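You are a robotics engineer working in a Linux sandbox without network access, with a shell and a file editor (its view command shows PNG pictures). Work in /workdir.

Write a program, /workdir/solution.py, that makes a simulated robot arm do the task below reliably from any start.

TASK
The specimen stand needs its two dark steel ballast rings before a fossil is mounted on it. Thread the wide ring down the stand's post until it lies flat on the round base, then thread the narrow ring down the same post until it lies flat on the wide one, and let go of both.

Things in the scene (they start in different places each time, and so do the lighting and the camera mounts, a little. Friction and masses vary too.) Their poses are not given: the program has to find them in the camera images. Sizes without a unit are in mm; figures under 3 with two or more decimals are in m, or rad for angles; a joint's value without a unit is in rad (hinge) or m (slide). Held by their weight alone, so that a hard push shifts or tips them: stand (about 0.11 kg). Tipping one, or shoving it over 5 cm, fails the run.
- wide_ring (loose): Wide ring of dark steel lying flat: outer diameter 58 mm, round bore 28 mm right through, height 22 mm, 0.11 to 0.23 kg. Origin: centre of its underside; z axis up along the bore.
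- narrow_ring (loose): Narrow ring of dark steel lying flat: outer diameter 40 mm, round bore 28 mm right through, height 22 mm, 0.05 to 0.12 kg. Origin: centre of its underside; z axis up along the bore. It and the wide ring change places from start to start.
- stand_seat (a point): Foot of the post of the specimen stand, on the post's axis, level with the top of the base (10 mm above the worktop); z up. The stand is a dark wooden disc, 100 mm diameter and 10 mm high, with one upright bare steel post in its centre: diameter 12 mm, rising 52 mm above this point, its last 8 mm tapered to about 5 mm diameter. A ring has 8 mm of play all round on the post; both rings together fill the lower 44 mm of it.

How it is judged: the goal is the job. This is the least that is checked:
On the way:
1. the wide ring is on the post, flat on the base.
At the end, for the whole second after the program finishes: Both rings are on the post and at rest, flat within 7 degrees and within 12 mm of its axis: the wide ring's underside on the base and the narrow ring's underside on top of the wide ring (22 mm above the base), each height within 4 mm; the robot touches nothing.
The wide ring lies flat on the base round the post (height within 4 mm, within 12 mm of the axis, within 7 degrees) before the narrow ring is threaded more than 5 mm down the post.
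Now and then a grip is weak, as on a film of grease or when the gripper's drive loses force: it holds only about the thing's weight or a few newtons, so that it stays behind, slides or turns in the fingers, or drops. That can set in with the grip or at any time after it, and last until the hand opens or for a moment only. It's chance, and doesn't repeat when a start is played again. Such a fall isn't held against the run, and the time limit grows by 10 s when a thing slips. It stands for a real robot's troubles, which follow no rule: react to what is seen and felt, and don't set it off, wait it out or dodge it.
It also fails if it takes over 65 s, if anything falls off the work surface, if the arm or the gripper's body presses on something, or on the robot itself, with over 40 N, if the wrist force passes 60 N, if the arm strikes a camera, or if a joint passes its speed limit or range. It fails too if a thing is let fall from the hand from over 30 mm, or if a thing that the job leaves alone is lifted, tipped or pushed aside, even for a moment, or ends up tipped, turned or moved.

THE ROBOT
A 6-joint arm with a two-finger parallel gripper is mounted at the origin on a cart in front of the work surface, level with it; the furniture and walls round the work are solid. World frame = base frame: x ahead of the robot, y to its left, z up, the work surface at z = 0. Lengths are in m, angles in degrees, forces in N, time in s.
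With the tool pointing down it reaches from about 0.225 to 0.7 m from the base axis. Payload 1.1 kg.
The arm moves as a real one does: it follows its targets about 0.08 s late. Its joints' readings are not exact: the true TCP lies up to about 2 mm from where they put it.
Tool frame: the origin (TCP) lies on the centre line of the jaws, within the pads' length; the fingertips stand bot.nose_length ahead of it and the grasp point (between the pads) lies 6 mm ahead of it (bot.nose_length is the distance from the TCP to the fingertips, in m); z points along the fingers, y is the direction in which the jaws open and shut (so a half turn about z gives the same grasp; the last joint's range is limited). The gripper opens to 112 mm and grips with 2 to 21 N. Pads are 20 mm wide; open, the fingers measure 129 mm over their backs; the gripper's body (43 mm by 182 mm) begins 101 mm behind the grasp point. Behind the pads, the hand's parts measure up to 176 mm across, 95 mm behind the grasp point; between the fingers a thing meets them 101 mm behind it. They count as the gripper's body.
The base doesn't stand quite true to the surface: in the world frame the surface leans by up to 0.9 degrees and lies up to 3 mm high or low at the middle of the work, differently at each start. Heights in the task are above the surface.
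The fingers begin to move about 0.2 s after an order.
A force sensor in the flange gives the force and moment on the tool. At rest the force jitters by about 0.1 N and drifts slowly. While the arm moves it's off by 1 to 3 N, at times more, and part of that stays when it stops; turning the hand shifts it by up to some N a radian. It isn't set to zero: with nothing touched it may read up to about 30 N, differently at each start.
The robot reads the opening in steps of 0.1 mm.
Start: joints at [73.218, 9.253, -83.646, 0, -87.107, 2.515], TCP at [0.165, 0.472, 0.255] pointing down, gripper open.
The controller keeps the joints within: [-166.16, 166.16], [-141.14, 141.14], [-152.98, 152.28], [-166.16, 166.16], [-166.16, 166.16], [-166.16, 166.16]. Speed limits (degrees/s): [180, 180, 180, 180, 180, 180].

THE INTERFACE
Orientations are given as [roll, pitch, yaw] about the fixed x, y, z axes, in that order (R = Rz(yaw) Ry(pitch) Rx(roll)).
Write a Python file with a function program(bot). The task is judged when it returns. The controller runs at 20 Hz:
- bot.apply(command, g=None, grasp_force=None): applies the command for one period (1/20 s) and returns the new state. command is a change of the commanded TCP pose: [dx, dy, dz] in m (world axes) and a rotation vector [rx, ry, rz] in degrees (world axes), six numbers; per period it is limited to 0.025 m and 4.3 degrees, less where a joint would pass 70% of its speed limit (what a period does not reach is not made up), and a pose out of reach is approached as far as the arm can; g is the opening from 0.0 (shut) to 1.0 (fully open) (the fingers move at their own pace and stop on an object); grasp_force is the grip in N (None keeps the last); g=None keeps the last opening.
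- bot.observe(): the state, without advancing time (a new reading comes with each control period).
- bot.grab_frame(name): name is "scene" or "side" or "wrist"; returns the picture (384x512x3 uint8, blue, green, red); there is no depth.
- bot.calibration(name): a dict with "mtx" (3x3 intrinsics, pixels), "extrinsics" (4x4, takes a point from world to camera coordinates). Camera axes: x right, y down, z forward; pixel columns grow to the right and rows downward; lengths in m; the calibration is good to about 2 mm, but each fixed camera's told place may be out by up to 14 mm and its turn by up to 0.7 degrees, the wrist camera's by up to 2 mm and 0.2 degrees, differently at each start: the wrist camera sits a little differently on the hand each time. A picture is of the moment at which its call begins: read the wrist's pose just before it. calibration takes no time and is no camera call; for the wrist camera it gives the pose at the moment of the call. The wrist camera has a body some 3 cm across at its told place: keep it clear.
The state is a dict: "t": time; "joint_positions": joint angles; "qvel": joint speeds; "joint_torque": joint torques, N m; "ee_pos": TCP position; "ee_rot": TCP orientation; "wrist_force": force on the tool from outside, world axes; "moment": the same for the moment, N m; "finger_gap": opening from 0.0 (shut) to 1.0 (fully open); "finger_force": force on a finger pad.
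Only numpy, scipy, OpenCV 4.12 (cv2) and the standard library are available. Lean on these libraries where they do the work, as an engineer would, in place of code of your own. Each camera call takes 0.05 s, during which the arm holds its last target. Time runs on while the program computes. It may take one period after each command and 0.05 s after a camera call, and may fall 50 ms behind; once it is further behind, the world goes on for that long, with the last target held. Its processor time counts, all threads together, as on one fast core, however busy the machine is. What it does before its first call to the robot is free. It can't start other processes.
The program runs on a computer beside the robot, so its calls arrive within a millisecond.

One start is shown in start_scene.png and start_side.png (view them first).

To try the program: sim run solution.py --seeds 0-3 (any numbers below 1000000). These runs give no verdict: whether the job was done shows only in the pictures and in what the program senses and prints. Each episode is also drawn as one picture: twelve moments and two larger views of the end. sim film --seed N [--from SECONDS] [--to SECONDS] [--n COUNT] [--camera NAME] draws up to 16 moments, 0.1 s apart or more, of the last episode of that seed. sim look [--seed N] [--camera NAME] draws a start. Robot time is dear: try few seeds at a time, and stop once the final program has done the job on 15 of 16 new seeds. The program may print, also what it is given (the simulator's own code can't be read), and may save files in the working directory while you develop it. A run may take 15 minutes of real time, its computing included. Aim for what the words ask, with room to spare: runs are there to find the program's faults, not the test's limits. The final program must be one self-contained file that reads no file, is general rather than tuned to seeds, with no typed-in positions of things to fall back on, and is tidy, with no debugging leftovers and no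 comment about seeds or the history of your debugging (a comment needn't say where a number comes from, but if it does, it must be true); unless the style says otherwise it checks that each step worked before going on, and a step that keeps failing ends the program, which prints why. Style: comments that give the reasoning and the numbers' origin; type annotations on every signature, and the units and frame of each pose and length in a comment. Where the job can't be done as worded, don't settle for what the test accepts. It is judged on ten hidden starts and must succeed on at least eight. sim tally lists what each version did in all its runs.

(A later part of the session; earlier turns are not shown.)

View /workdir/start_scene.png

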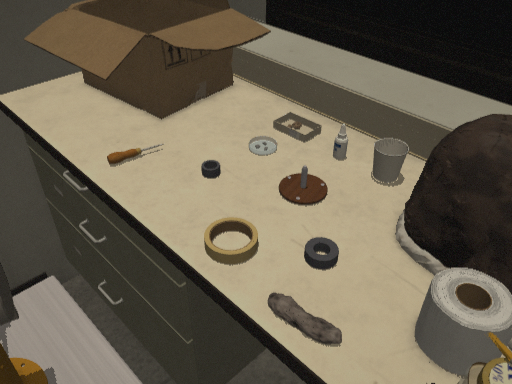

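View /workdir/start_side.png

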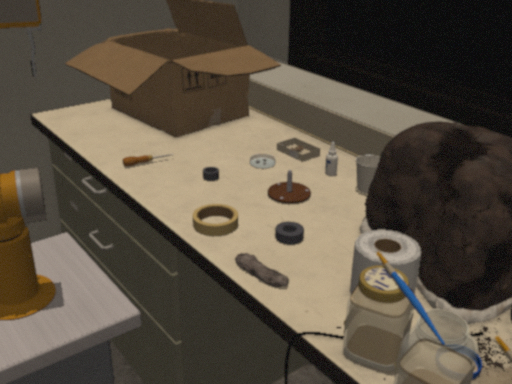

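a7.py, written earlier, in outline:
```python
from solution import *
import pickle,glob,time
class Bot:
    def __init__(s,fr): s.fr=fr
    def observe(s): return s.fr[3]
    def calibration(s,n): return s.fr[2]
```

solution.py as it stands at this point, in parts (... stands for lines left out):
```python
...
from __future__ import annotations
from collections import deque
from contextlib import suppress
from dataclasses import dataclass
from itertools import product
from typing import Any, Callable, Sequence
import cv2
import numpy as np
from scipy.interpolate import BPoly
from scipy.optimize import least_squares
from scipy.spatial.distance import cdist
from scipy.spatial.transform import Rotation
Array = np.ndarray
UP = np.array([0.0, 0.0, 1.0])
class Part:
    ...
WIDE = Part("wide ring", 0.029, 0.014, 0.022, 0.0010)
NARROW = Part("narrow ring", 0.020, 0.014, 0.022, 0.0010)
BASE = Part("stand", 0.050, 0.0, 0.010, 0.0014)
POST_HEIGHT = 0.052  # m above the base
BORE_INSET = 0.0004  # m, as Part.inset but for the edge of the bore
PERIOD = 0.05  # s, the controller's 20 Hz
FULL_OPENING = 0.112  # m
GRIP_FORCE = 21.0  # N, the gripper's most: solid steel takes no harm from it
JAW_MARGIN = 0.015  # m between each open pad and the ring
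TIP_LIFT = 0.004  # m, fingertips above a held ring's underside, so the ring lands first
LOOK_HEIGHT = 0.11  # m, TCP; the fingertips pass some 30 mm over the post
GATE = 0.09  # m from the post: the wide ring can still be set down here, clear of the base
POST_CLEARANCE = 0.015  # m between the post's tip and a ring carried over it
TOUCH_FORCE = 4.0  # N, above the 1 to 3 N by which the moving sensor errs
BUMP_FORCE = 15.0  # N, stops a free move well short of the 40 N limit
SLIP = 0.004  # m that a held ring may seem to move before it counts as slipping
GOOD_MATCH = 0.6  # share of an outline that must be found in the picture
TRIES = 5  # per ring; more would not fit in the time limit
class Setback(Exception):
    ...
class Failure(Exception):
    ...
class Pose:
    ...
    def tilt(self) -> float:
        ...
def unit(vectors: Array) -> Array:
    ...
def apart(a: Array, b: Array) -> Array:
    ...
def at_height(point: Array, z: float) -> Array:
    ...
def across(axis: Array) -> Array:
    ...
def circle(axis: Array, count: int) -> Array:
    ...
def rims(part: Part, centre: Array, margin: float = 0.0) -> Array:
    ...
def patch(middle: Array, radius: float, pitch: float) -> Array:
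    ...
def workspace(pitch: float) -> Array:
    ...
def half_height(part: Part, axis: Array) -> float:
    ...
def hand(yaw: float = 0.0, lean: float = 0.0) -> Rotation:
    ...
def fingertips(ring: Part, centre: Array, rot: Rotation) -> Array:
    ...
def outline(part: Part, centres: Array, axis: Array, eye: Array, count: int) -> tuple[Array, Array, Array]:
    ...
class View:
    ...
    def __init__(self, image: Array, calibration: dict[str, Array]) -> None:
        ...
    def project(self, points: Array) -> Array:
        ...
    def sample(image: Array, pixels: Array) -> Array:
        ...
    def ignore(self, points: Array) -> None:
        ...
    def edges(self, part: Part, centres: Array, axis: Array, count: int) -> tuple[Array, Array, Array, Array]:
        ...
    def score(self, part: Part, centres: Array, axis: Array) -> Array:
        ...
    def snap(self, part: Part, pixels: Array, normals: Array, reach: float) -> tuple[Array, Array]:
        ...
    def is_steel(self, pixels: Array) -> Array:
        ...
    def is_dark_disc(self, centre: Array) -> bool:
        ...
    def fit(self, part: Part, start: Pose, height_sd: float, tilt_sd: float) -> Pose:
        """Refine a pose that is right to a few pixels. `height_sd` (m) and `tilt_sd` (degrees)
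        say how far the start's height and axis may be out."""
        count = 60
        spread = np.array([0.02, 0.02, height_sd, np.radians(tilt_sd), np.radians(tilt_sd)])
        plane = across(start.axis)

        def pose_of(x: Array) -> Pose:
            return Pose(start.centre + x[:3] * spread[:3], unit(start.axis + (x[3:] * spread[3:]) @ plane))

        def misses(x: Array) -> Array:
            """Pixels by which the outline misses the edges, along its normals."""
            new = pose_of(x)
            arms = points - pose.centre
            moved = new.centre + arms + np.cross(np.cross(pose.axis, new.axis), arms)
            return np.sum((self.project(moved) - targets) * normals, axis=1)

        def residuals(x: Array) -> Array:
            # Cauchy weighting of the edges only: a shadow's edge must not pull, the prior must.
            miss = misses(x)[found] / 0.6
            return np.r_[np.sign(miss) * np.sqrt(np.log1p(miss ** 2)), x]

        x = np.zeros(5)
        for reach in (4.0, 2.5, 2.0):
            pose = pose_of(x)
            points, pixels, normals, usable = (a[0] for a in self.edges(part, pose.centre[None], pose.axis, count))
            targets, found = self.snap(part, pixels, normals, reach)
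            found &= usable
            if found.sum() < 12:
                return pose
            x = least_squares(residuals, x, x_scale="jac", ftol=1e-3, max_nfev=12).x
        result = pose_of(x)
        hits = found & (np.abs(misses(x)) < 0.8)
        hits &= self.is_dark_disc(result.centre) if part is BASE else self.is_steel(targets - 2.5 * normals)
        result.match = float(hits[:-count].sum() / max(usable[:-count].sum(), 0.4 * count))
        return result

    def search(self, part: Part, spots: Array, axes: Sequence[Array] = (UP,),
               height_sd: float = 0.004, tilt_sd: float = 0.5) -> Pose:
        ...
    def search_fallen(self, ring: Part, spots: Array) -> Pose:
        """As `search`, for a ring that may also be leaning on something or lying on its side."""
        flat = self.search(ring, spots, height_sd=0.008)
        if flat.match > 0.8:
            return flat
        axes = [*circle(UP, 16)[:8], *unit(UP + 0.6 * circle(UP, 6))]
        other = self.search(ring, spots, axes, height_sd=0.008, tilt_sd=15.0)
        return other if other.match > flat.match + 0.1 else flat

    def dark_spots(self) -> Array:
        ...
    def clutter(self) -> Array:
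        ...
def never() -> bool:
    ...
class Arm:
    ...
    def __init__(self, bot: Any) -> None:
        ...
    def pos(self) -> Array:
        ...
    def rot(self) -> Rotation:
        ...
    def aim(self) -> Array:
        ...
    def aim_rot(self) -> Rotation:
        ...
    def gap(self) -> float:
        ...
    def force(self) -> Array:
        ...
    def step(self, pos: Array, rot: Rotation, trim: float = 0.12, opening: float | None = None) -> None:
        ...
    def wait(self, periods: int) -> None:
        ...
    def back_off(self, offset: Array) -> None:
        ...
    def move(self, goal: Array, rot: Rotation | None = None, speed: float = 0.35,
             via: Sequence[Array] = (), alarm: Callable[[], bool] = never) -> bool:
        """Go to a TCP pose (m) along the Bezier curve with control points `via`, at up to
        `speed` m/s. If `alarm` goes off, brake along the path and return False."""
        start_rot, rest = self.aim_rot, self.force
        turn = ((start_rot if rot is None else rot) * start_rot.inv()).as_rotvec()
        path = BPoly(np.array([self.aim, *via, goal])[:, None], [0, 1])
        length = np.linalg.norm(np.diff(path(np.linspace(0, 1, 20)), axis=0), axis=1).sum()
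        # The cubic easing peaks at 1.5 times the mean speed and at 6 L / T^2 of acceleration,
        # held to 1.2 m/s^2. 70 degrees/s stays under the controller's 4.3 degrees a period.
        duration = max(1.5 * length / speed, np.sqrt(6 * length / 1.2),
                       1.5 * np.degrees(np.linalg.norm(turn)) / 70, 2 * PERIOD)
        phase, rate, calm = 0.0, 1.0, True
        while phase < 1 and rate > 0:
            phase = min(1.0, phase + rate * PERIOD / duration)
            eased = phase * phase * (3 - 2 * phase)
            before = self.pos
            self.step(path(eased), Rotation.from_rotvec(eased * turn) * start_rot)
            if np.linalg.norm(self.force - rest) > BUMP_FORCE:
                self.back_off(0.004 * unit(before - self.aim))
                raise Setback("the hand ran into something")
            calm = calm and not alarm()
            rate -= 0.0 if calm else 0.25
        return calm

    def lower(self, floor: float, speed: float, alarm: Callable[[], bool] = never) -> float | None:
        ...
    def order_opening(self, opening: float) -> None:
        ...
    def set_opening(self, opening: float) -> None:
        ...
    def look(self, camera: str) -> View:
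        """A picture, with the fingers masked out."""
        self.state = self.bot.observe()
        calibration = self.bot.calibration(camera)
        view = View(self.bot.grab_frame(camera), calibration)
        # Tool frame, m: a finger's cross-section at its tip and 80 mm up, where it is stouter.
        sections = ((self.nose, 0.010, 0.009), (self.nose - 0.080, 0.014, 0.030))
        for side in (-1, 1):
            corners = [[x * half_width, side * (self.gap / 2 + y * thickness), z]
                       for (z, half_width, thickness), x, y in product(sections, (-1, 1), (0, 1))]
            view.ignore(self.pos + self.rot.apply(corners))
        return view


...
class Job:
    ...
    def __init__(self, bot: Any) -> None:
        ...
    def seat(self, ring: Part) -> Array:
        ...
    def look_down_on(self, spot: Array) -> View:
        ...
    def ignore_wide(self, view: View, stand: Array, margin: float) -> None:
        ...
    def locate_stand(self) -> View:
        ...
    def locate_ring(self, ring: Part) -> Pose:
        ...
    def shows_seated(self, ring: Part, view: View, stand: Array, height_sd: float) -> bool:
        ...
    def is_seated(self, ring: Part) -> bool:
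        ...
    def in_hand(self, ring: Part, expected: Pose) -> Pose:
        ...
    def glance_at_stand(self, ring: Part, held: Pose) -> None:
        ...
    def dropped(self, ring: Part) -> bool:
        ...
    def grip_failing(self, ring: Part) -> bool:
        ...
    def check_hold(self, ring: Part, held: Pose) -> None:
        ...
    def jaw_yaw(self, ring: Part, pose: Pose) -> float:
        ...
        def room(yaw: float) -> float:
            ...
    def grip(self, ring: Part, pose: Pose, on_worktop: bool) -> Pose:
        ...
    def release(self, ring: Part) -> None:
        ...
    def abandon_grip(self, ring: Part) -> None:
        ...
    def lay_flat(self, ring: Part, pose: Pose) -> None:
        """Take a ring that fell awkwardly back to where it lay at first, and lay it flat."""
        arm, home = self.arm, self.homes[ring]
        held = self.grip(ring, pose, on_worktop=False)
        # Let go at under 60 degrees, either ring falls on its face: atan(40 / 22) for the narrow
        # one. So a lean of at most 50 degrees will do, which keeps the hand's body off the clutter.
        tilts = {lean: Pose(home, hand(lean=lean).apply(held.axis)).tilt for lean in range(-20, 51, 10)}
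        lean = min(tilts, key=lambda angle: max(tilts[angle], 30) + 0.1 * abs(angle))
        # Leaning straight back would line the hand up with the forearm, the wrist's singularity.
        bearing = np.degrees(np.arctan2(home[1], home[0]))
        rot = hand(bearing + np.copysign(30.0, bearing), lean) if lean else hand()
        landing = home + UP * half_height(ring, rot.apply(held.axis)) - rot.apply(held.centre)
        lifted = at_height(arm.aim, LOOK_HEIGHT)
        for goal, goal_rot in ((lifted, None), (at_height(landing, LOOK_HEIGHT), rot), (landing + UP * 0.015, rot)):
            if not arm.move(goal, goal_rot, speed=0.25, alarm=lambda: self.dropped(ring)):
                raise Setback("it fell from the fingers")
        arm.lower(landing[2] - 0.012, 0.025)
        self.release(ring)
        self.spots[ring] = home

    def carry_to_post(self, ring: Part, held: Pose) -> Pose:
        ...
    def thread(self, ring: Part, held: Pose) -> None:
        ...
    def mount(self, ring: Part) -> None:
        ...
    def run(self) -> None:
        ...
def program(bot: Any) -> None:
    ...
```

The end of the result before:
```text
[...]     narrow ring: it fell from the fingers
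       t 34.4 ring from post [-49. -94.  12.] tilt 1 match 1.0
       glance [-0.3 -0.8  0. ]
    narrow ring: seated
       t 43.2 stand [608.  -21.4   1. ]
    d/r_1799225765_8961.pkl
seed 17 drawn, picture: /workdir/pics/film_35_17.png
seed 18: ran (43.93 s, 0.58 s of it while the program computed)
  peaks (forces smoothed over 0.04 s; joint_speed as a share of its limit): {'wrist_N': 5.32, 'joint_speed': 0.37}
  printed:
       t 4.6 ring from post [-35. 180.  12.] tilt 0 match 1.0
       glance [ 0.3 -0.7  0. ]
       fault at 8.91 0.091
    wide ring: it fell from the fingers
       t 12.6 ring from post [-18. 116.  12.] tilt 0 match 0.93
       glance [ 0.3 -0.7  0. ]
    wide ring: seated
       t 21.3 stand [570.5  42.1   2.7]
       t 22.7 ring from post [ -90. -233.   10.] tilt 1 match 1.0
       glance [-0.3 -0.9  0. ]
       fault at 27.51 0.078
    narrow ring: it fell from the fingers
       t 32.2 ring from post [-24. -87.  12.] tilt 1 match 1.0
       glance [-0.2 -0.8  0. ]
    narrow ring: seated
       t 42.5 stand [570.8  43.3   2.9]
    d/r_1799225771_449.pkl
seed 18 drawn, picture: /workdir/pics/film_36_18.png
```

```bash
cd /workdir; cat > side.py <<'E'

_m2 = Job.mount
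def _side(self, ring):
    if ring.name in SIDE:
        arm = self.arm; p = self.locate_ring(ring); self.homes[ring] = self.spots[ring]
        yaw = 35.0 if p.centre[1] > 0 else -35.0
        r0, r1 = hand(yaw, -35), hand(yaw, 48)
        arm.order_opening(2*ring.radius+.03)
        g = p.centre + UP*.007 - r0.apply([0, 0, .006])
        arm.move(g + UP*.06, r0); arm.move(g, speed=.1); arm.set_opening(0); arm.move(g+UP*.04)
        arm.move(g+UP*.04, r1); arm.lower(0, .03); self.release(ring); print('   set on side by', round(arm.state['t'],1))
    _m2(self, ring)
Job.mount = _side
E
cat > misc.py <<'E'

_f0 = fault
W = {'on': False, 'done': False, 'miss': False}
def fault(bot, c, g, f):
    s = bot.observe()
    if F['ring'] is WIDE and not W['done'] and s['finger_force'] > 15 and s['ee_pos'][2] > .06: W['on'] = W['done'] = True
    if g: W['on'] = False
    return c, g, (3.0 if W['on'] else f)
_g2 = Job.glance_at_stand
def _miss(self, ring, held):
    _g2(self, ring, held)
    if ring is NARROW and not W['miss']: W['miss'] = True; self.spots[BASE] = self.spots[BASE] + [0.017, 0, 0]
Job.glance_at_stand = _miss
E
(cat solution.py; echo "PLAN={};SIDE=['narrow ring']"; cat fault.py side.py harness.py) > i1.py
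(cat solution.py; echo "PLAN={};SIDE=['wide ring']"; cat fault.py side.py harness.py) > i2.py
(cat solution.py; echo "PLAN={}"; cat fault.py misc.py harness.py) > i3.py
sim run i1.py --seeds 12-13 > o1 & sim run i2.py --seeds 12 > o2 & sim run i3.py --seeds 14 > o3 & wait; cat o1 o2 o3
```

```text
seed 12: ran (33.53 s, 0.18 s of it while the program computed)
  peaks (forces smoothed over 0.04 s; joint_speed as a share of its limit): {'wrist_N': 7.89, 'joint_speed': 0.71}
  printed:
       t 4.2 ring from post [ -43. -204.   13.] tilt 0 match 0.97
       glance [-0.4 -0.6  0. ]
    wide ring: seated
       t 13.2 stand [559.6  73.2   1.4]
       t 14.3 ring from post [-85. 119.  12.] tilt 1 match 0.98
       set on side by 21.8
       t 23.3 ring from post [-62.  98.  11.] tilt 1 match 0.98
       glance [0.3 0.6 0. ]
    narrow ring: seated
       t 32.2 stand [559.7  73.3   1.5]
    d/r_1799225886_7573.pkl
seed 13: stopped at 20.96 s: the arm or the gripper's body pressed on something with over 40 N (arm wrist2 on near_stack_c0) (20.96 s, 1.74 s of it while the program computed)
  peaks (forces smoothed over 0.04 s; joint_speed as a share of its limit): {'wrist_N': 4.7, 'joint_speed': 0.3}
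  printed:
       t 7.9 ring from post [ -92. -184.   12.] tilt 1 match 0.83
       glance [-0.7 -1.2  0. ]
    wide ring: seated
       t 16.9 stand [6.086e+02 6.070e+01 4.000e-01]
       t 18.3 ring from post [-161.  201.   15.] tilt 1 match 0.97
    d/r_1799225851_1236.pkl
seed 12 drawn, picture: /workdir/pics/film_41_12.png
seed 13 drawn, picture: /workdir/pics/film_41_13.png
2 run
seed 12: ran (42.56 s, 1.01 s of it while the program computed)
  peaks (forces smoothed over 0.04 s; joint_speed as a share of its limit): {'wrist_N': 6.4, 'joint_speed': 0.72}
  printed:
       t 4.2 ring from post [ -43. -204.   14.] tilt 0 match 0.95
       set on side by 11.5
       t 13.0 ring from post [ -37. -216.   26.] tilt 90 match 1.0
    wide ring: lies awkwardly (tilt 90 degrees), laying it flat
       t 22.3 ring from post [ -50. -200.   13.] tilt 0 match 0.97
       glance [-0.5 -0.7  0. ]
    wide ring: seated
       t 31.3 stand [559.7  73.2   1.4]
       t 32.5 ring from post [-85. 119.  12.] tilt 1 match 0.98
       glance [0.1 0.8 0. ]
    narrow ring: seated
       t 41.2 stand [559.7  73.2   1.4]
    d/r_1799225882_7573.pkl
seed 12 drawn, picture: /workdir/pics/film_39_12.png
1 run
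seed 14: ran (42.74 s, 0.14 s of it while the program computed)
  peaks (forces smoothed over 0.04 s; joint_speed as a share of its limit): {'wrist_N': 8.71, 'joint_speed': 0.25}
  printed:
       t 4.5 ring from post [-103.  221.   10.] tilt 1 match 1.0
       glance [0.2 0.6 0. ]
    wide ring: the grip sank to 3 N
       t 11.6 ring from post [-60. 121.  10.] tilt 1 match 0.97
       glance [-0.2 -0.2  0. ]
    wide ring: seated
       t 20.2 stand [6.05e+02 2.40e+00 6.00e-01]
       t 21.5 ring from post [-124. -157.   12.] tilt 1 match 1.0
       glance [-0.7 -0.7  0. ]
    narrow ring: it caught on the tip of the post
       t 32.3 ring from post [-144. -157.   11.] tilt 1 match 0.98
       glance [-16.8   0.    0. ]
    narrow ring: seated
       t 41.4 stand [605.    2.4   0.8]
    d/r_1799225891_3550.pkl
seed 14 drawn, picture: /workdir/pics/film_38_14.png
1 run
```

View /workdir/pics/film_41_13.png

```bash
cd /workdir; cat > a12.py <<'E'
from a7 import *
np.set_printoptions(precision=0)
D,S=pickle.load(open('d/r_1799225882_7573.pkl','rb'))
for s in S[::6]:
    if 7<s['t']<23: print(round(s['t'],1),s['joint_positions'],abs(s['qvel']).max().round(),s['ee_pos']*1000,s['ee_rot'])
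D,S=pickle.load(open('d/r_1799225851_1236.pkl','rb'))
print([(d[0],d[3]['t'],d[3]['ee_pos']*1000) for d in D[:6]])
J=Job(Bot(D[0])); ims=[]
for k in (2,3,4):
    J.arm.bot.fr=D[k]; v=J.arm.look('wrist'); g=at_height(D[k][3]['ee_pos']+[.033,.012,0],0)
    f=v.search(WIDE,patch(g,.14,.004),height_sd=.008); p=v.search_fallen(WIDE,patch(g,.14,.004)); print(f.centre*1000,f.match,p.centre*1000,p.tilt,p.match)
    im=D[k][1].copy()
    for P,c in ((f,(0,255,0)),(p,(0,0,255))):
        _,px,_,u=v.edges(WIDE,P.centre[None],P.axis,60)
        for q in px[u]: cv2.circle(im,tuple(int(a+.5) for a in q),0,c,-1)
    ims.append(im)
cv2.imwrite('m.png',np.hstack(ims))
E
python3 a12.py
```

View /workdir/m.png

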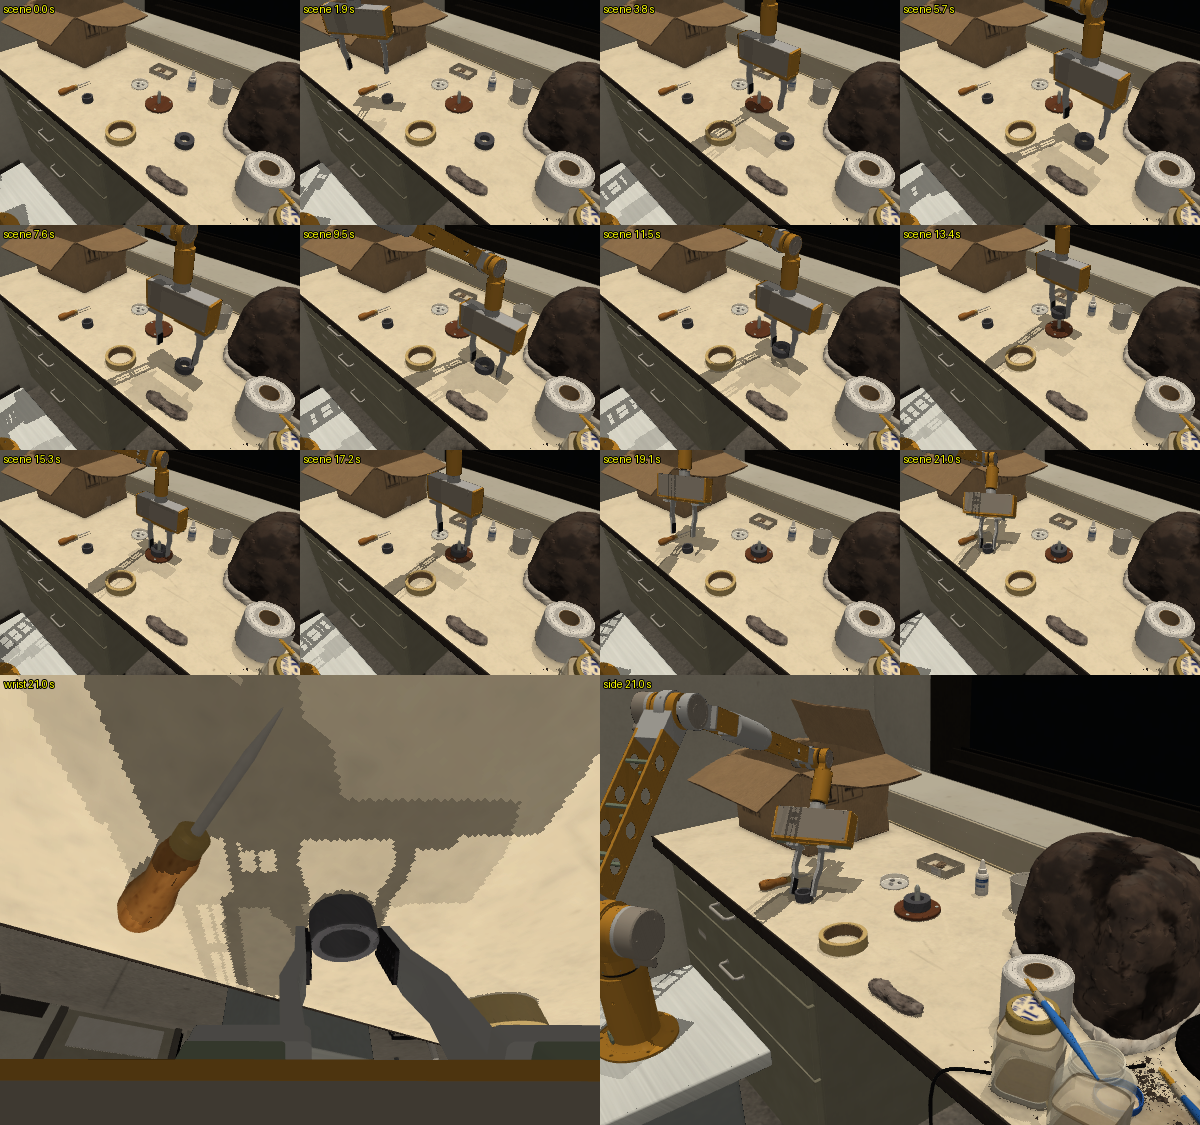

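```text
7.1 [ -18.   50.  -62.   10. -102.   16.] 7.0 [ 518. -133.   27.] [180.  35. -35.]
7.4 [ -18.   48.  -60.   10. -105.   17.] 6.0 [ 521. -133.   65.] [-180.   35.  -35.]
7.7 [ -17.   45.  -64.    9. -101.   17.] 34.0 [ 520. -133.   68.] [-180.   31.  -35.]
8.0 [-15.  34. -77.   6. -86.  18.] 65.0 [ 520. -133.   68.] [-180.   18.  -35.]
8.3 [-12.  21. -95.  -0. -64.  23.] 80.0 [ 519. -133.   68.] [180.  -1. -35.]
8.6 [  -7.   10. -113.  -16.  -40.   39.] 86.0 [ 518. -134.   67.] [180. -21. -35.]
8.9 [  -3.    5. -127.  -50.  -24.   74.] 125.0 [ 519. -134.   68.] [179. -36. -35.]
9.2 [  -4.    4. -134.  -85.  -21.  108.] 68.0 [ 521. -133.   68.] [-180.  -45.  -35.]
9.5 [  -5.    5. -135.  -98.  -22.  120.] 29.0 [ 521. -133.   63.] [-180.  -47.  -35.]
9.8 [  -5.    6. -136. -105.  -22.  127.] 18.0 [ 520. -133.   52.] [-180.  -48.  -35.]
10.1 [  -6.    8. -136. -110.  -23.  132.] 14.0 [ 518. -133.   40.] [180. -48. -35.]
10.4 [  -6.    9. -136. -112.  -23.  134.] 3.0 [ 519. -134.   36.] [180. -48. -35.]
10.7 [  -6.    8. -137. -112.  -23.  134.] 2.0 [ 516. -135.   36.] [180. -48. -35.]
11.0 [  -6.    8. -137. -111.  -23.  133.] 18.0 [ 517. -135.   38.] [180. -48. -35.]
11.3 [  -4.    3. -136.  -94.  -23.  116.] 76.0 [ 518. -134.   78.] [180. -48. -34.]
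11.6 [  -3.   -1. -134.  -81.  -24.  103.] 13.0 [ 519. -133.  110.] [-180.  -48.  -35.]
11.9 [  -3.   -2. -131.  -60.  -23.   79.] 124.0 [ 514. -135.  109.] [178. -43. -30.]
12.2 [  -6.   -2. -125.  -30.  -29.   41.] 125.0 [ 506. -140.  111.] [176. -34. -23.]
12.5 [ -11.    4. -111.   -6.  -47.    5.] 97.0 [ 495. -141.  111.] [176. -17. -12.]
12.8 [ -14.   12. -100.   -0.  -64.  -11.] 27.0 [ 486. -144.  111.] [179.  -4.  -3.]
13.9 [-14.  14. -98.  -0. -67. -13.] 4.0 [ 487. -144.  110.] [180.  -2.  -1.]
14.2 [-13.  17. -94.  -0. -68.  -2.] 63.0 [ 507. -144.  107.] [180.  -1. -11.]
14.5 [-13.  21. -92.  -0. -67.  16.] 40.0 [ 523. -144.   91.] [180.  -0. -29.]
14.8 [-13.  21. -92.  -0. -67.  20.] 5.0 [ 524. -143.   86.] [180.  -0. -32.]
15.1 [-13.  22. -93.  -0. -65.  20.] 6.0 [ 522. -142.   69.] [180.   0. -33.]
15.4 [-13.  23. -94.  -0. -63.  20.] 6.0 [ 522. -142.   54.] [180.   0. -33.]
15.7 [-13.  24. -94.  -0. -62.  20.] 6.0 [ 523. -143.   40.] [180.   0. -33.]
16.0 [-13.  25. -95.   0. -61.  20.] 0.0 [ 523. -143.   33.] [180.   0. -33.]
16.3 [-13.  25. -95.   0. -61.  20.] 0.0 [ 523. -143.   33.] [-180.    0.  -33.]
16.6 [-13.  23. -94.   0. -64.  20.] 15.0 [ 520. -143.   53.] [180.   1. -33.]
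16.9 [-13.  20. -91.   0. -69.  20.] 12.0 [ 524. -144.  105.] [-180.   -0.  -33.]
17.2 [-12.  17. -93.  -2. -66.  23.] 38.0 [ 525. -143.  112.] [180.  -4. -34.]
17.5 [  -7.    8. -108.  -15.  -49.   39.] 92.0 [ 519. -138.  111.] [178. -19. -37.]
17.8 [   0.    2. -123.  -45.  -35.   75.] 127.0 [ 516. -131.  111.] [178. -37. -40.]
18.1 [   3.    1. -131.  -72.  -34.  105.] 41.0 [ 515. -126.  111.] [-180.  -47.  -44.]
18.4 [   3.    5. -133.  -85.  -33.  119.] 56.0 [ 515. -126.   82.] [-180.  -49.  -44.]
18.7 [   2.   10. -134.  -95.  -33.  130.] 11.0 [ 513. -129.   47.] [180. -50. -44.]
19.0 [   2.   11. -135.  -98.  -34.  133.] 8.0 [ 512. -130.   38.] [180. -50. -44.]
19.3 [   2.   12. -135. -100.  -34.  135.] 8.0 [ 512. -129.   31.] [180. -50. -44.]
19.6 [   1.   12. -135. -100.  -34.  136.] 3.0 [ 512. -130.   31.] [180. -50. -44.]
19.9 [   1.   12. -135. -100.  -34.  135.] 0.0 [ 512. -130.   32.] [180. -50. -44.]
20.2 [   2.   12. -135.  -99.  -34.  134.] 24.0 [ 512. -130.   36.] [180. -50. -44.]
20.5 [   3.    5. -134.  -87.  -34.  120.] 49.0 [ 512. -129.   82.] [180. -50. -44.]
20.8 [   4.    2. -133.  -80.  -35.  113.] 6.0 [ 513. -129.  110.] [-180.  -50.  -44.]
21.1 [   2.   -0. -131.  -68.  -32.   96.] 113.0 [ 510. -128.  109.] [178. -45. -38.]
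21.4 [  -2.   -1. -126.  -41.  -32.   59.] 127.0 [ 502. -135.  110.] [174. -35. -29.]
21.7 [  -7.    2. -116.  -15.  -42.   21.] 128.0 [ 495. -137.  111.] [174. -22. -18.]
22.0 [ -13.   10. -103.   -2.  -60.   -6.] 48.0 [ 487. -143.  111.] [177.  -7.  -6.]
22.3 [-14.  13. -98.  -0. -67. -12.] 6.0 [ 485. -143.  110.] [179.  -2.  -1.]
22.6 [-14.  15. -97.  -0. -68. -13.] 11.0 [ 491. -141.  109.] [180.  -1.  -1.]
22.9 [-11.  19. -96.  -0. -64. -11.] 18.0 [ 513. -126.   76.] [180.  -1.   0.]
[('scene', 0.0, array([163., 471., 252.])), ('wrist', 3.2083, array([575.,  55., 110.])), ('wrist', 4.5083, array([ 483., -135.,  110.])), ('wrist', 6.8917, array([399., -62., 110.])), ('wrist', 7.8917, array([ 483., -135.,  110.])), ('wrist', 10.5917, array([ 518., -122.,   22.]))]
[ 517. -123.   12.] 0.8 [ 517. -123.   12.] 0.6337899105932777 0.8
[ 517. -122.   10.] 0.95 [ 517. -122.   10.] 0.5698089107240801 0.95
[ 517. -123.   12.] 0.8666666666666667 [ 517. -123.   12.] 0.4617072634837531 0.8666666666666667
```

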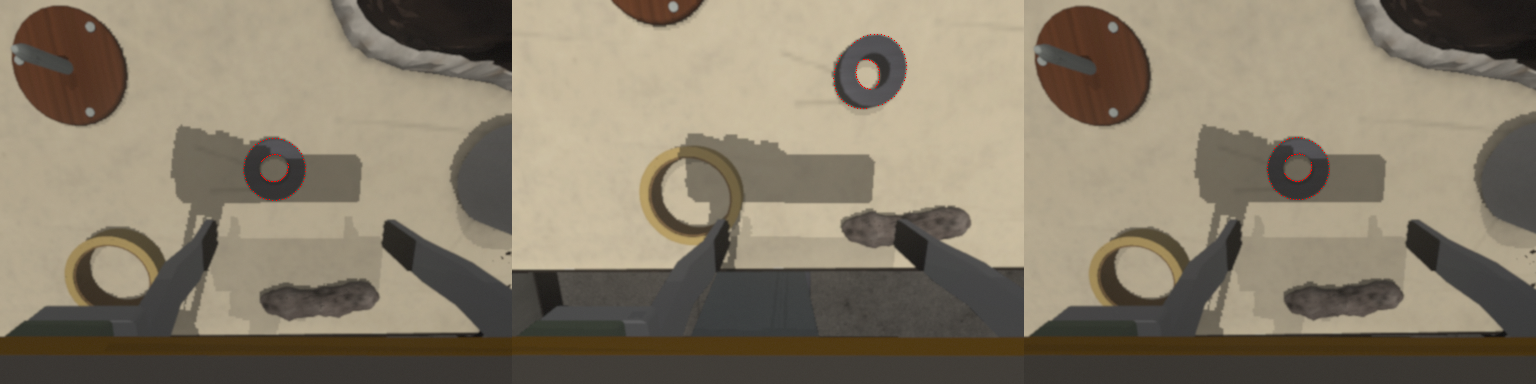

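```bash
cd /workdir; cat > a13.py <<'E'
from a7 import *
from multiprocessing import Pool
def one(f):
    D,S=pickle.load(open(f,'rb')); J=Job(Bot(D[0])); out=[]
    for k,d in enumerate(D):
        if d[0]!='wrist' or d[3]['finger_gap']<.9 or abs(d[3]['ee_pos'][2]-.11)>.004: continue
        J.arm.bot.fr=d; v=J.arm.look('wrist'); G=patch(at_height(d[3]['ee_pos']+[.033,.012,0],0),.14,.004)
        found={r:v.search_fallen(r,G) for r in (WIDE,NARROW)}
        for r,p in found.items():
            if p.match>=.5: out.append(('pos',f[-8:-4],k,r.name,round(p.match,2),round(p.tilt),(p.centre*1000).round()))
    return out
if __name__=='__main__':
    R=sum(Pool(4).map(one,sorted(glob.glob('d/r_*'))),[])
    print(len(R),'flat hist',np.histogram([r[4] for r in R if r[5]<10],[.5,.6,.7,.8,.9,1.01])[0])
    for r in R:
        if r[5]>=10 or r[4]<.8: print(*r)
E
export OMP_NUM_THREADS=1 OPENBLAS_NUM_THREADS=1
python3 - <<'E'
s=open('solution.py').read()
def rep(a,b):
    global s
    assert s.count(a)==1,a
    s=s.replace(a,b)
rep('''        result.match = float(hits[:-count].sum() / max(usable[:-count].sum(), 0.4 * count))
''','''        hits, usable, normals = hits[:-count], usable[:-count], normals[:-count]  # the bore may be hidden
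        result.match = float(hits.sum() / max(usable.sum(), 0.4 * count))
        if start.tilt > 10:
            # Seen from the side a ring is nearly a rectangle, as shadows are: ask for all four sides.
            u, v = self.project(result.centre + 0.01 * result.axis) - self.project(result.centre)
            sides = np.rint((np.arctan2(normals[:, 1], normals[:, 0]) - np.arctan2(v, u)) / (np.pi / 2)) % 4
            shares = [hits[sides == side].sum() / max(usable[sides == side].sum(), 3) for side in range(4)]
            result.match = min(result.match, float(np.mean(shares)))
''')
rep("        if flat.match > 0.8:\n","        if flat.match >= 0.75:\n")
rep("for lean in range(-20, 51, 10)}","for lean in range(0, 51, 10)}")
rep("0.1 * abs(angle))","0.1 * angle)")
rep('''        # Leaning straight back would line the hand up with the forearm, the wrist's singularity.
''','''        # The wrist swings towards the robot, where there is room, and a little inwards: leaning
        # straight back would line the hand up with the forearm, the wrist's singularity.
''')
rep('''        # held to 1.2 m/s^2. 70 degrees/s stays under the controller's 4.3 degrees a period.
        duration = max(1.5 * length / speed, np.sqrt(6 * length / 1.2),
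                       1.5 * np.degrees(np.linalg.norm(turn)) / 70, 2 * PERIOD)
''','''        # held to 1.2 m/s^2. Yawing at 70 degrees/s stays under the controller's 4.3 degrees a
        # period; leaning gets half that, since the wrist's joints turn faster than the hand.
        duration = max(1.5 * length / speed, np.sqrt(6 * length / 1.2),
                       1.5 * np.linalg.norm(np.degrees(turn) / [35, 35, 70]), 2 * PERIOD)
''')
open('solution.py','w').write(s)
E
python3 a13.py
```

```text
170 flat hist [ 15   2   6  18 102]
pos 9286 2 narrow ring 0.58 0 [371. 331.  11.]
pos 9286 9 narrow ring 0.58 0 [472.  94.  12.]
pos 9286 17 narrow ring 0.58 0 [469.  95.  11.]
pos 7573 1 wide ring 0.65 86 [470. 180.  25.]
pos 7573 1 narrow ring 0.71 60 [477. 187.  20.]
pos 7573 6 narrow ring 0.75 57 [475. 189.  16.]
pos 7573 12 narrow ring 0.62 75 [474. 190.  13.]
pos 7573 17 narrow ring 0.52 82 [471. 119.  51.]
pos 7573 25 wide ring 0.75 25 [559.  73.  23.]
pos 1236 2 narrow ring 0.54 0 [440. -45.  11.]
pos 1236 6 wide ring 0.75 1 [610.  75.  24.]
pos 1236 11 wide ring 0.63 1 [609.  75.  26.]
pos 1236 11 narrow ring 0.54 0 [533. 144.  12.]
pos 3550 2 narrow ring 0.54 0 [423. 302.  11.]
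pos 3550 6 narrow ring 0.54 0 [529.  79.  11.]
pos 3550 7 narrow ring 0.58 0 [524.  90.  11.]
pos 3550 8 narrow ring 0.58 0 [501. 142.  11.]
pos 3550 9 narrow ring 0.59 83 [466. 253.  35.]
pos 3550 13 narrow ring 0.5 0 [528.  78.  11.]
pos 3550 25 narrow ring 0.58 0 [527.  79.  11.]
pos 8469 6 wide ring 0.89 89 [536. -47.  29.]
pos 8469 7 wide ring 0.83 88 [536. -47.  30.]
pos 8469 8 wide ring 0.89 89 [536. -46.  30.]
pos 8469 8 narrow ring 0.59 90 [543. -51.  32.]
pos 3517 18 wide ring 0.78 0 [594.  61.  23.]
pos 3517 18 narrow ring 1.0 89 [549.  -3.  15.]
pos 3517 20 wide ring 0.75 0 [594.  61.  22.]
pos 3517 20 narrow ring 1.0 89 [549.  -3.  14.]
pos 3517 21 narrow ring 0.97 90 [549.  -3.  14.]
pos 3517 26 wide ring 0.77 0 [594.  61.  24.]
pos _449 8 wide ring 0.78 0 [552. 158.  12.]
pos 8469 7 wide ring 0.88 13 [536. -29.  20.]
pos 8469 8 wide ring 0.88 13 [536. -29.  20.]
pos 8469 29 wide ring 0.77 0 [587.   3.  28.]
pos 7573 1 wide ring 0.65 86 [471. 179.  25.]
pos 7573 1 narrow ring 0.58 30 [477. 187.  15.]
pos 7573 3 wide ring 0.99 90 [ 523. -143.   28.]
pos 7573 3 narrow ring 0.68 88 [ 528. -136.   27.]
pos 7573 4 narrow ring 0.56 85 [ 492. -126.   -5.]
pos 7573 9 narrow ring 0.68 78 [475. 190.  13.]
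pos 7573 10 wide ring 0.66 9 [559.  75.  24.]
pos 7573 1 wide ring 0.58 0 [469. 184.  10.]
pos 7573 1 narrow ring 0.52 30 [477. 187.  16.]
pos 7573 7 narrow ring 0.69 78 [474. 191.  12.]
pos 7573 9 wide ring 0.61 70 [558.  75.  23.]
pos 7573 14 narrow ring 0.51 86 [546.  65.  14.]
pos 3550 1 narrow ring 0.62 86 [548. 101.  14.]
pos 3550 6 narrow ring 0.5 0 [470. 204.  11.]
pos 3550 11 narrow ring 0.5 0 [528.  80.  11.]
pos 3550 22 narrow ring 0.58 0 [526.  79.  11.]
```

```bash
cd /workdir; export OMP_NUM_THREADS=1 OPENBLAS_NUM_THREADS=1
python3 - <<'E'
s=open('solution.py').read()
def rep(a,b):
    global s
    assert s.count(a)==1,a
    s=s.replace(a,b)
rep('''        # Tool frame, m: a finger's cross-section at its tip and 80 mm up, where it is stouter.
        sections = ((self.nose, 0.010, 0.009), (self.nose - 0.080, 0.014, 0.030))
''','''        # Tool frame, m: a generous cross-section of a finger at its tip and 80 mm further up.
        sections = ((self.nose + 0.002, 0.013, 0.014), (self.nose - 0.080, 0.016, 0.032))
''')
rep("side * (self.gap / 2 + y * thickness)","side * (self.gap / 2 - 0.002 + y * thickness)")
open('solution.py','w').write(s)
E
cat > a14.py <<'E'
from a7 import *
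from multiprocessing import Pool
def one(f):
    D,S=pickle.load(open(f,'rb')); J=Job(Bot(D[0])); out=[]
    for k,d in enumerate(D):
        if d[0]!='wrist': continue
        J.arm.bot.fr=d; v=J.arm.look('wrist'); B,G,R=cv2.split(v.image); gap=d[3]['finger_gap']*112
        def scan(kind,part,pts,**kw):
            r=[]
            for K in (1,2,3):
                v.steel=np.maximum(R+K*(R-B),0)+10; p=v.search(part,pts,**kw); r.append((p.match,p.centre[2]*1000))
            out.append((kind,f[-8:-4],k,r))
        if gap>100 and abs(d[3]['ee_pos'][2]-.11)<.004:
            g=at_height(d[3]['ee_pos']+[.033,.012,0],0); b=v.search(BASE,patch(g,.03,.004))
            if b.match>.6:
                out.append(('base',f[-8:-4],k,[(b.match,0)]*3))
                if k>2: scan('seated',WIDE,patch(b.centre+UP*.005,.012,.002))
            else:
                p=max(((v.search(r,patch(g,.03,.004)),r) for r in (WIDE,NARROW)),key=lambda a:a[0].match)
                if p[0].match>.6: scan('table',p[1],patch(g,.03,.004),height_sd=.008)
        elif 37<gap<60 and d[3]['finger_force']>15:
            scan('hand',WIDE if gap>50 else NARROW,patch(d[3]['ee_pos']-UP*.021,.006,.002),height_sd=.01,tilt_sd=5)
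    return out
if __name__=='__main__':
    np.set_printoptions(precision=2)
    R=sum(Pool(4).map(one,sorted(glob.glob('d/r_*')+glob.glob('d/old/r_*')[:])),[])
    for kind in ('base','seated','table','hand'):
        A=np.array([r[3] for r in R if r[0]==kind]); print(kind,len(A),'dz',(A[:,:,1]-A[:,:1,1]).mean(0))
        for K in range(3): print('  ',K+1,np.sort(A[:,K,0])[:24])
E
python3 a14.py; python3 a13.py | awk '$0!~/^pos/ || /narrow ring 0.[5-9]/'
```

```text
base 133 dz [0. 0. 0.]
   1 [0.85 0.85 0.85 0.87 0.87 0.88 0.93 0.95 0.95 0.95 0.97 0.97 0.97 0.97 0.97 0.97 0.97 0.97 0.98 0.98 0.98 0.98 0.98 0.98]
   2 [0.85 0.85 0.85 0.87 0.87 0.88 0.93 0.95 0.95 0.95 0.97 0.97 0.97 0.97 0.97 0.97 0.97 0.97 0.98 0.98 0.98 0.98 0.98 0.98]
   3 [0.85 0.85 0.85 0.87 0.87 0.88 0.93 0.95 0.95 0.95 0.97 0.97 0.97 0.97 0.97 0.97 0.97 0.97 0.98 0.98 0.98 0.98 0.98 0.98]
seated 104 dz [ 0.   -0.27 -0.41]
   1 [0.   0.   0.   0.   0.   0.   0.   0.   0.   0.   0.   0.   0.   0.   0.65 0.68 0.7  0.75 0.75 0.75 0.75 0.77 0.77 0.77]
   2 [0.   0.   0.   0.   0.   0.   0.   0.   0.   0.   0.   0.   0.   0.   0.68 0.77 0.78 0.78 0.8  0.83 0.83 0.85 0.85 0.87]
   3 [0.   0.   0.   0.   0.   0.   0.   0.   0.   0.   0.   0.   0.03 0.03 0.7  0.78 0.8  0.8  0.8  0.87 0.87 0.87 0.88 0.88]
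table 83 dz [ 0.   -0.33 -0.53]
   1 [0.77 0.8  0.82 0.83 0.83 0.88 0.88 0.9  0.9  0.92 0.92 0.93 0.93 0.93 0.93 0.93 0.93 0.95 0.95 0.95 0.95 0.95 0.95 0.97]
   2 [0.8  0.82 0.82 0.83 0.87 0.9  0.92 0.92 0.92 0.92 0.93 0.93 0.95 0.95 0.95 0.95 0.95 0.95 0.95 0.97 0.97 0.97 0.97 0.97]
   3 [0.82 0.82 0.83 0.85 0.9  0.9  0.9  0.9  0.92 0.93 0.93 0.93 0.95 0.95 0.95 0.95 0.95 0.95 0.97 0.97 0.97 0.97 0.97 0.97]
hand 273 dz [ 0.   -0.06 -0.1 ]
   1 [0.56 0.74 0.77 0.79 0.79 0.79 0.79 0.8  0.82 0.83 0.84 0.85 0.85 0.86 0.87 0.87 0.87 0.87 0.88 0.88 0.88 0.88 0.89 0.89]
   2 [0.62 0.74 0.76 0.77 0.79 0.79 0.79 0.79 0.8  0.82 0.82 0.84 0.84 0.85 0.86 0.86 0.86 0.86 0.87 0.87 0.88 0.88 0.89 0.89]
   3 [0.68 0.72 0.79 0.79 0.79 0.8  0.82 0.82 0.82 0.82 0.83 0.84 0.85 0.86 0.86 0.86 0.87 0.87 0.87 0.88 0.88 0.88 0.88 0.88]
168 flat hist [  3   2  10  18 104]
pos 9286 17 narrow ring 0.5 73 [539.  12.  23.]
pos 7573 6 narrow ring 0.71 0 [474. 192.  11.]
pos 7573 7 narrow ring 0.54 71 [529.  -4.   4.]
pos 7573 8 narrow ring 0.57 82 [516. -69.  27.]
pos 7573 12 narrow ring 0.71 0 [474. 192.  11.]
pos 1236 2 narrow ring 0.58 43 [ 392. -144.   38.]
pos 1236 11 narrow ring 0.53 86 [499. 100.  46.]
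pos 3550 2 narrow ring 0.58 81 [466. 252.  43.]
pos 3550 9 narrow ring 0.59 83 [466. 253.  35.]
pos 8469 8 narrow ring 0.59 90 [543. -51.  32.]
pos 3517 21 narrow ring 0.97 90 [549.  -3.  14.]
pos 8961 7 narrow ring 0.53 72 [585.  45.  25.]
pos 8961 8 narrow ring 0.52 70 [585.  46.  25.]
pos _449 1 narrow ring 0.51 89 [597. -48.  23.]
pos _449 14 narrow ring 0.53 85 [587. -48.  31.]
pos 1236 2 narrow ring 0.54 43 [ 392. -144.   38.]
pos 7573 3 narrow ring 0.68 88 [ 528. -136.   27.]
pos 7573 4 narrow ring 0.56 85 [ 492. -126.   -5.]
pos 7573 9 narrow ring 0.79 0 [474. 192.  10.]
pos 7573 7 narrow ring 0.79 0 [474. 192.  10.]
pos 7573 14 narrow ring 0.51 86 [546.  65.  14.]
pos 3550 2 narrow ring 0.58 82 [485. 263.  42.]
pos 3550 11 narrow ring 0.56 85 [572.  84.  36.]
```

```bash
cd /workdir; python3 -c "
import pickle,cv2,numpy as np
D=pickle.load(open('d/p0.pkl','rb'))
cv2.imwrite('m.png',np.vstack([cv2.resize(D[n][0][:170,:320],None,fx=4,fy=4) for n in ('scene','side')]))"
```

View /workdir/m.png

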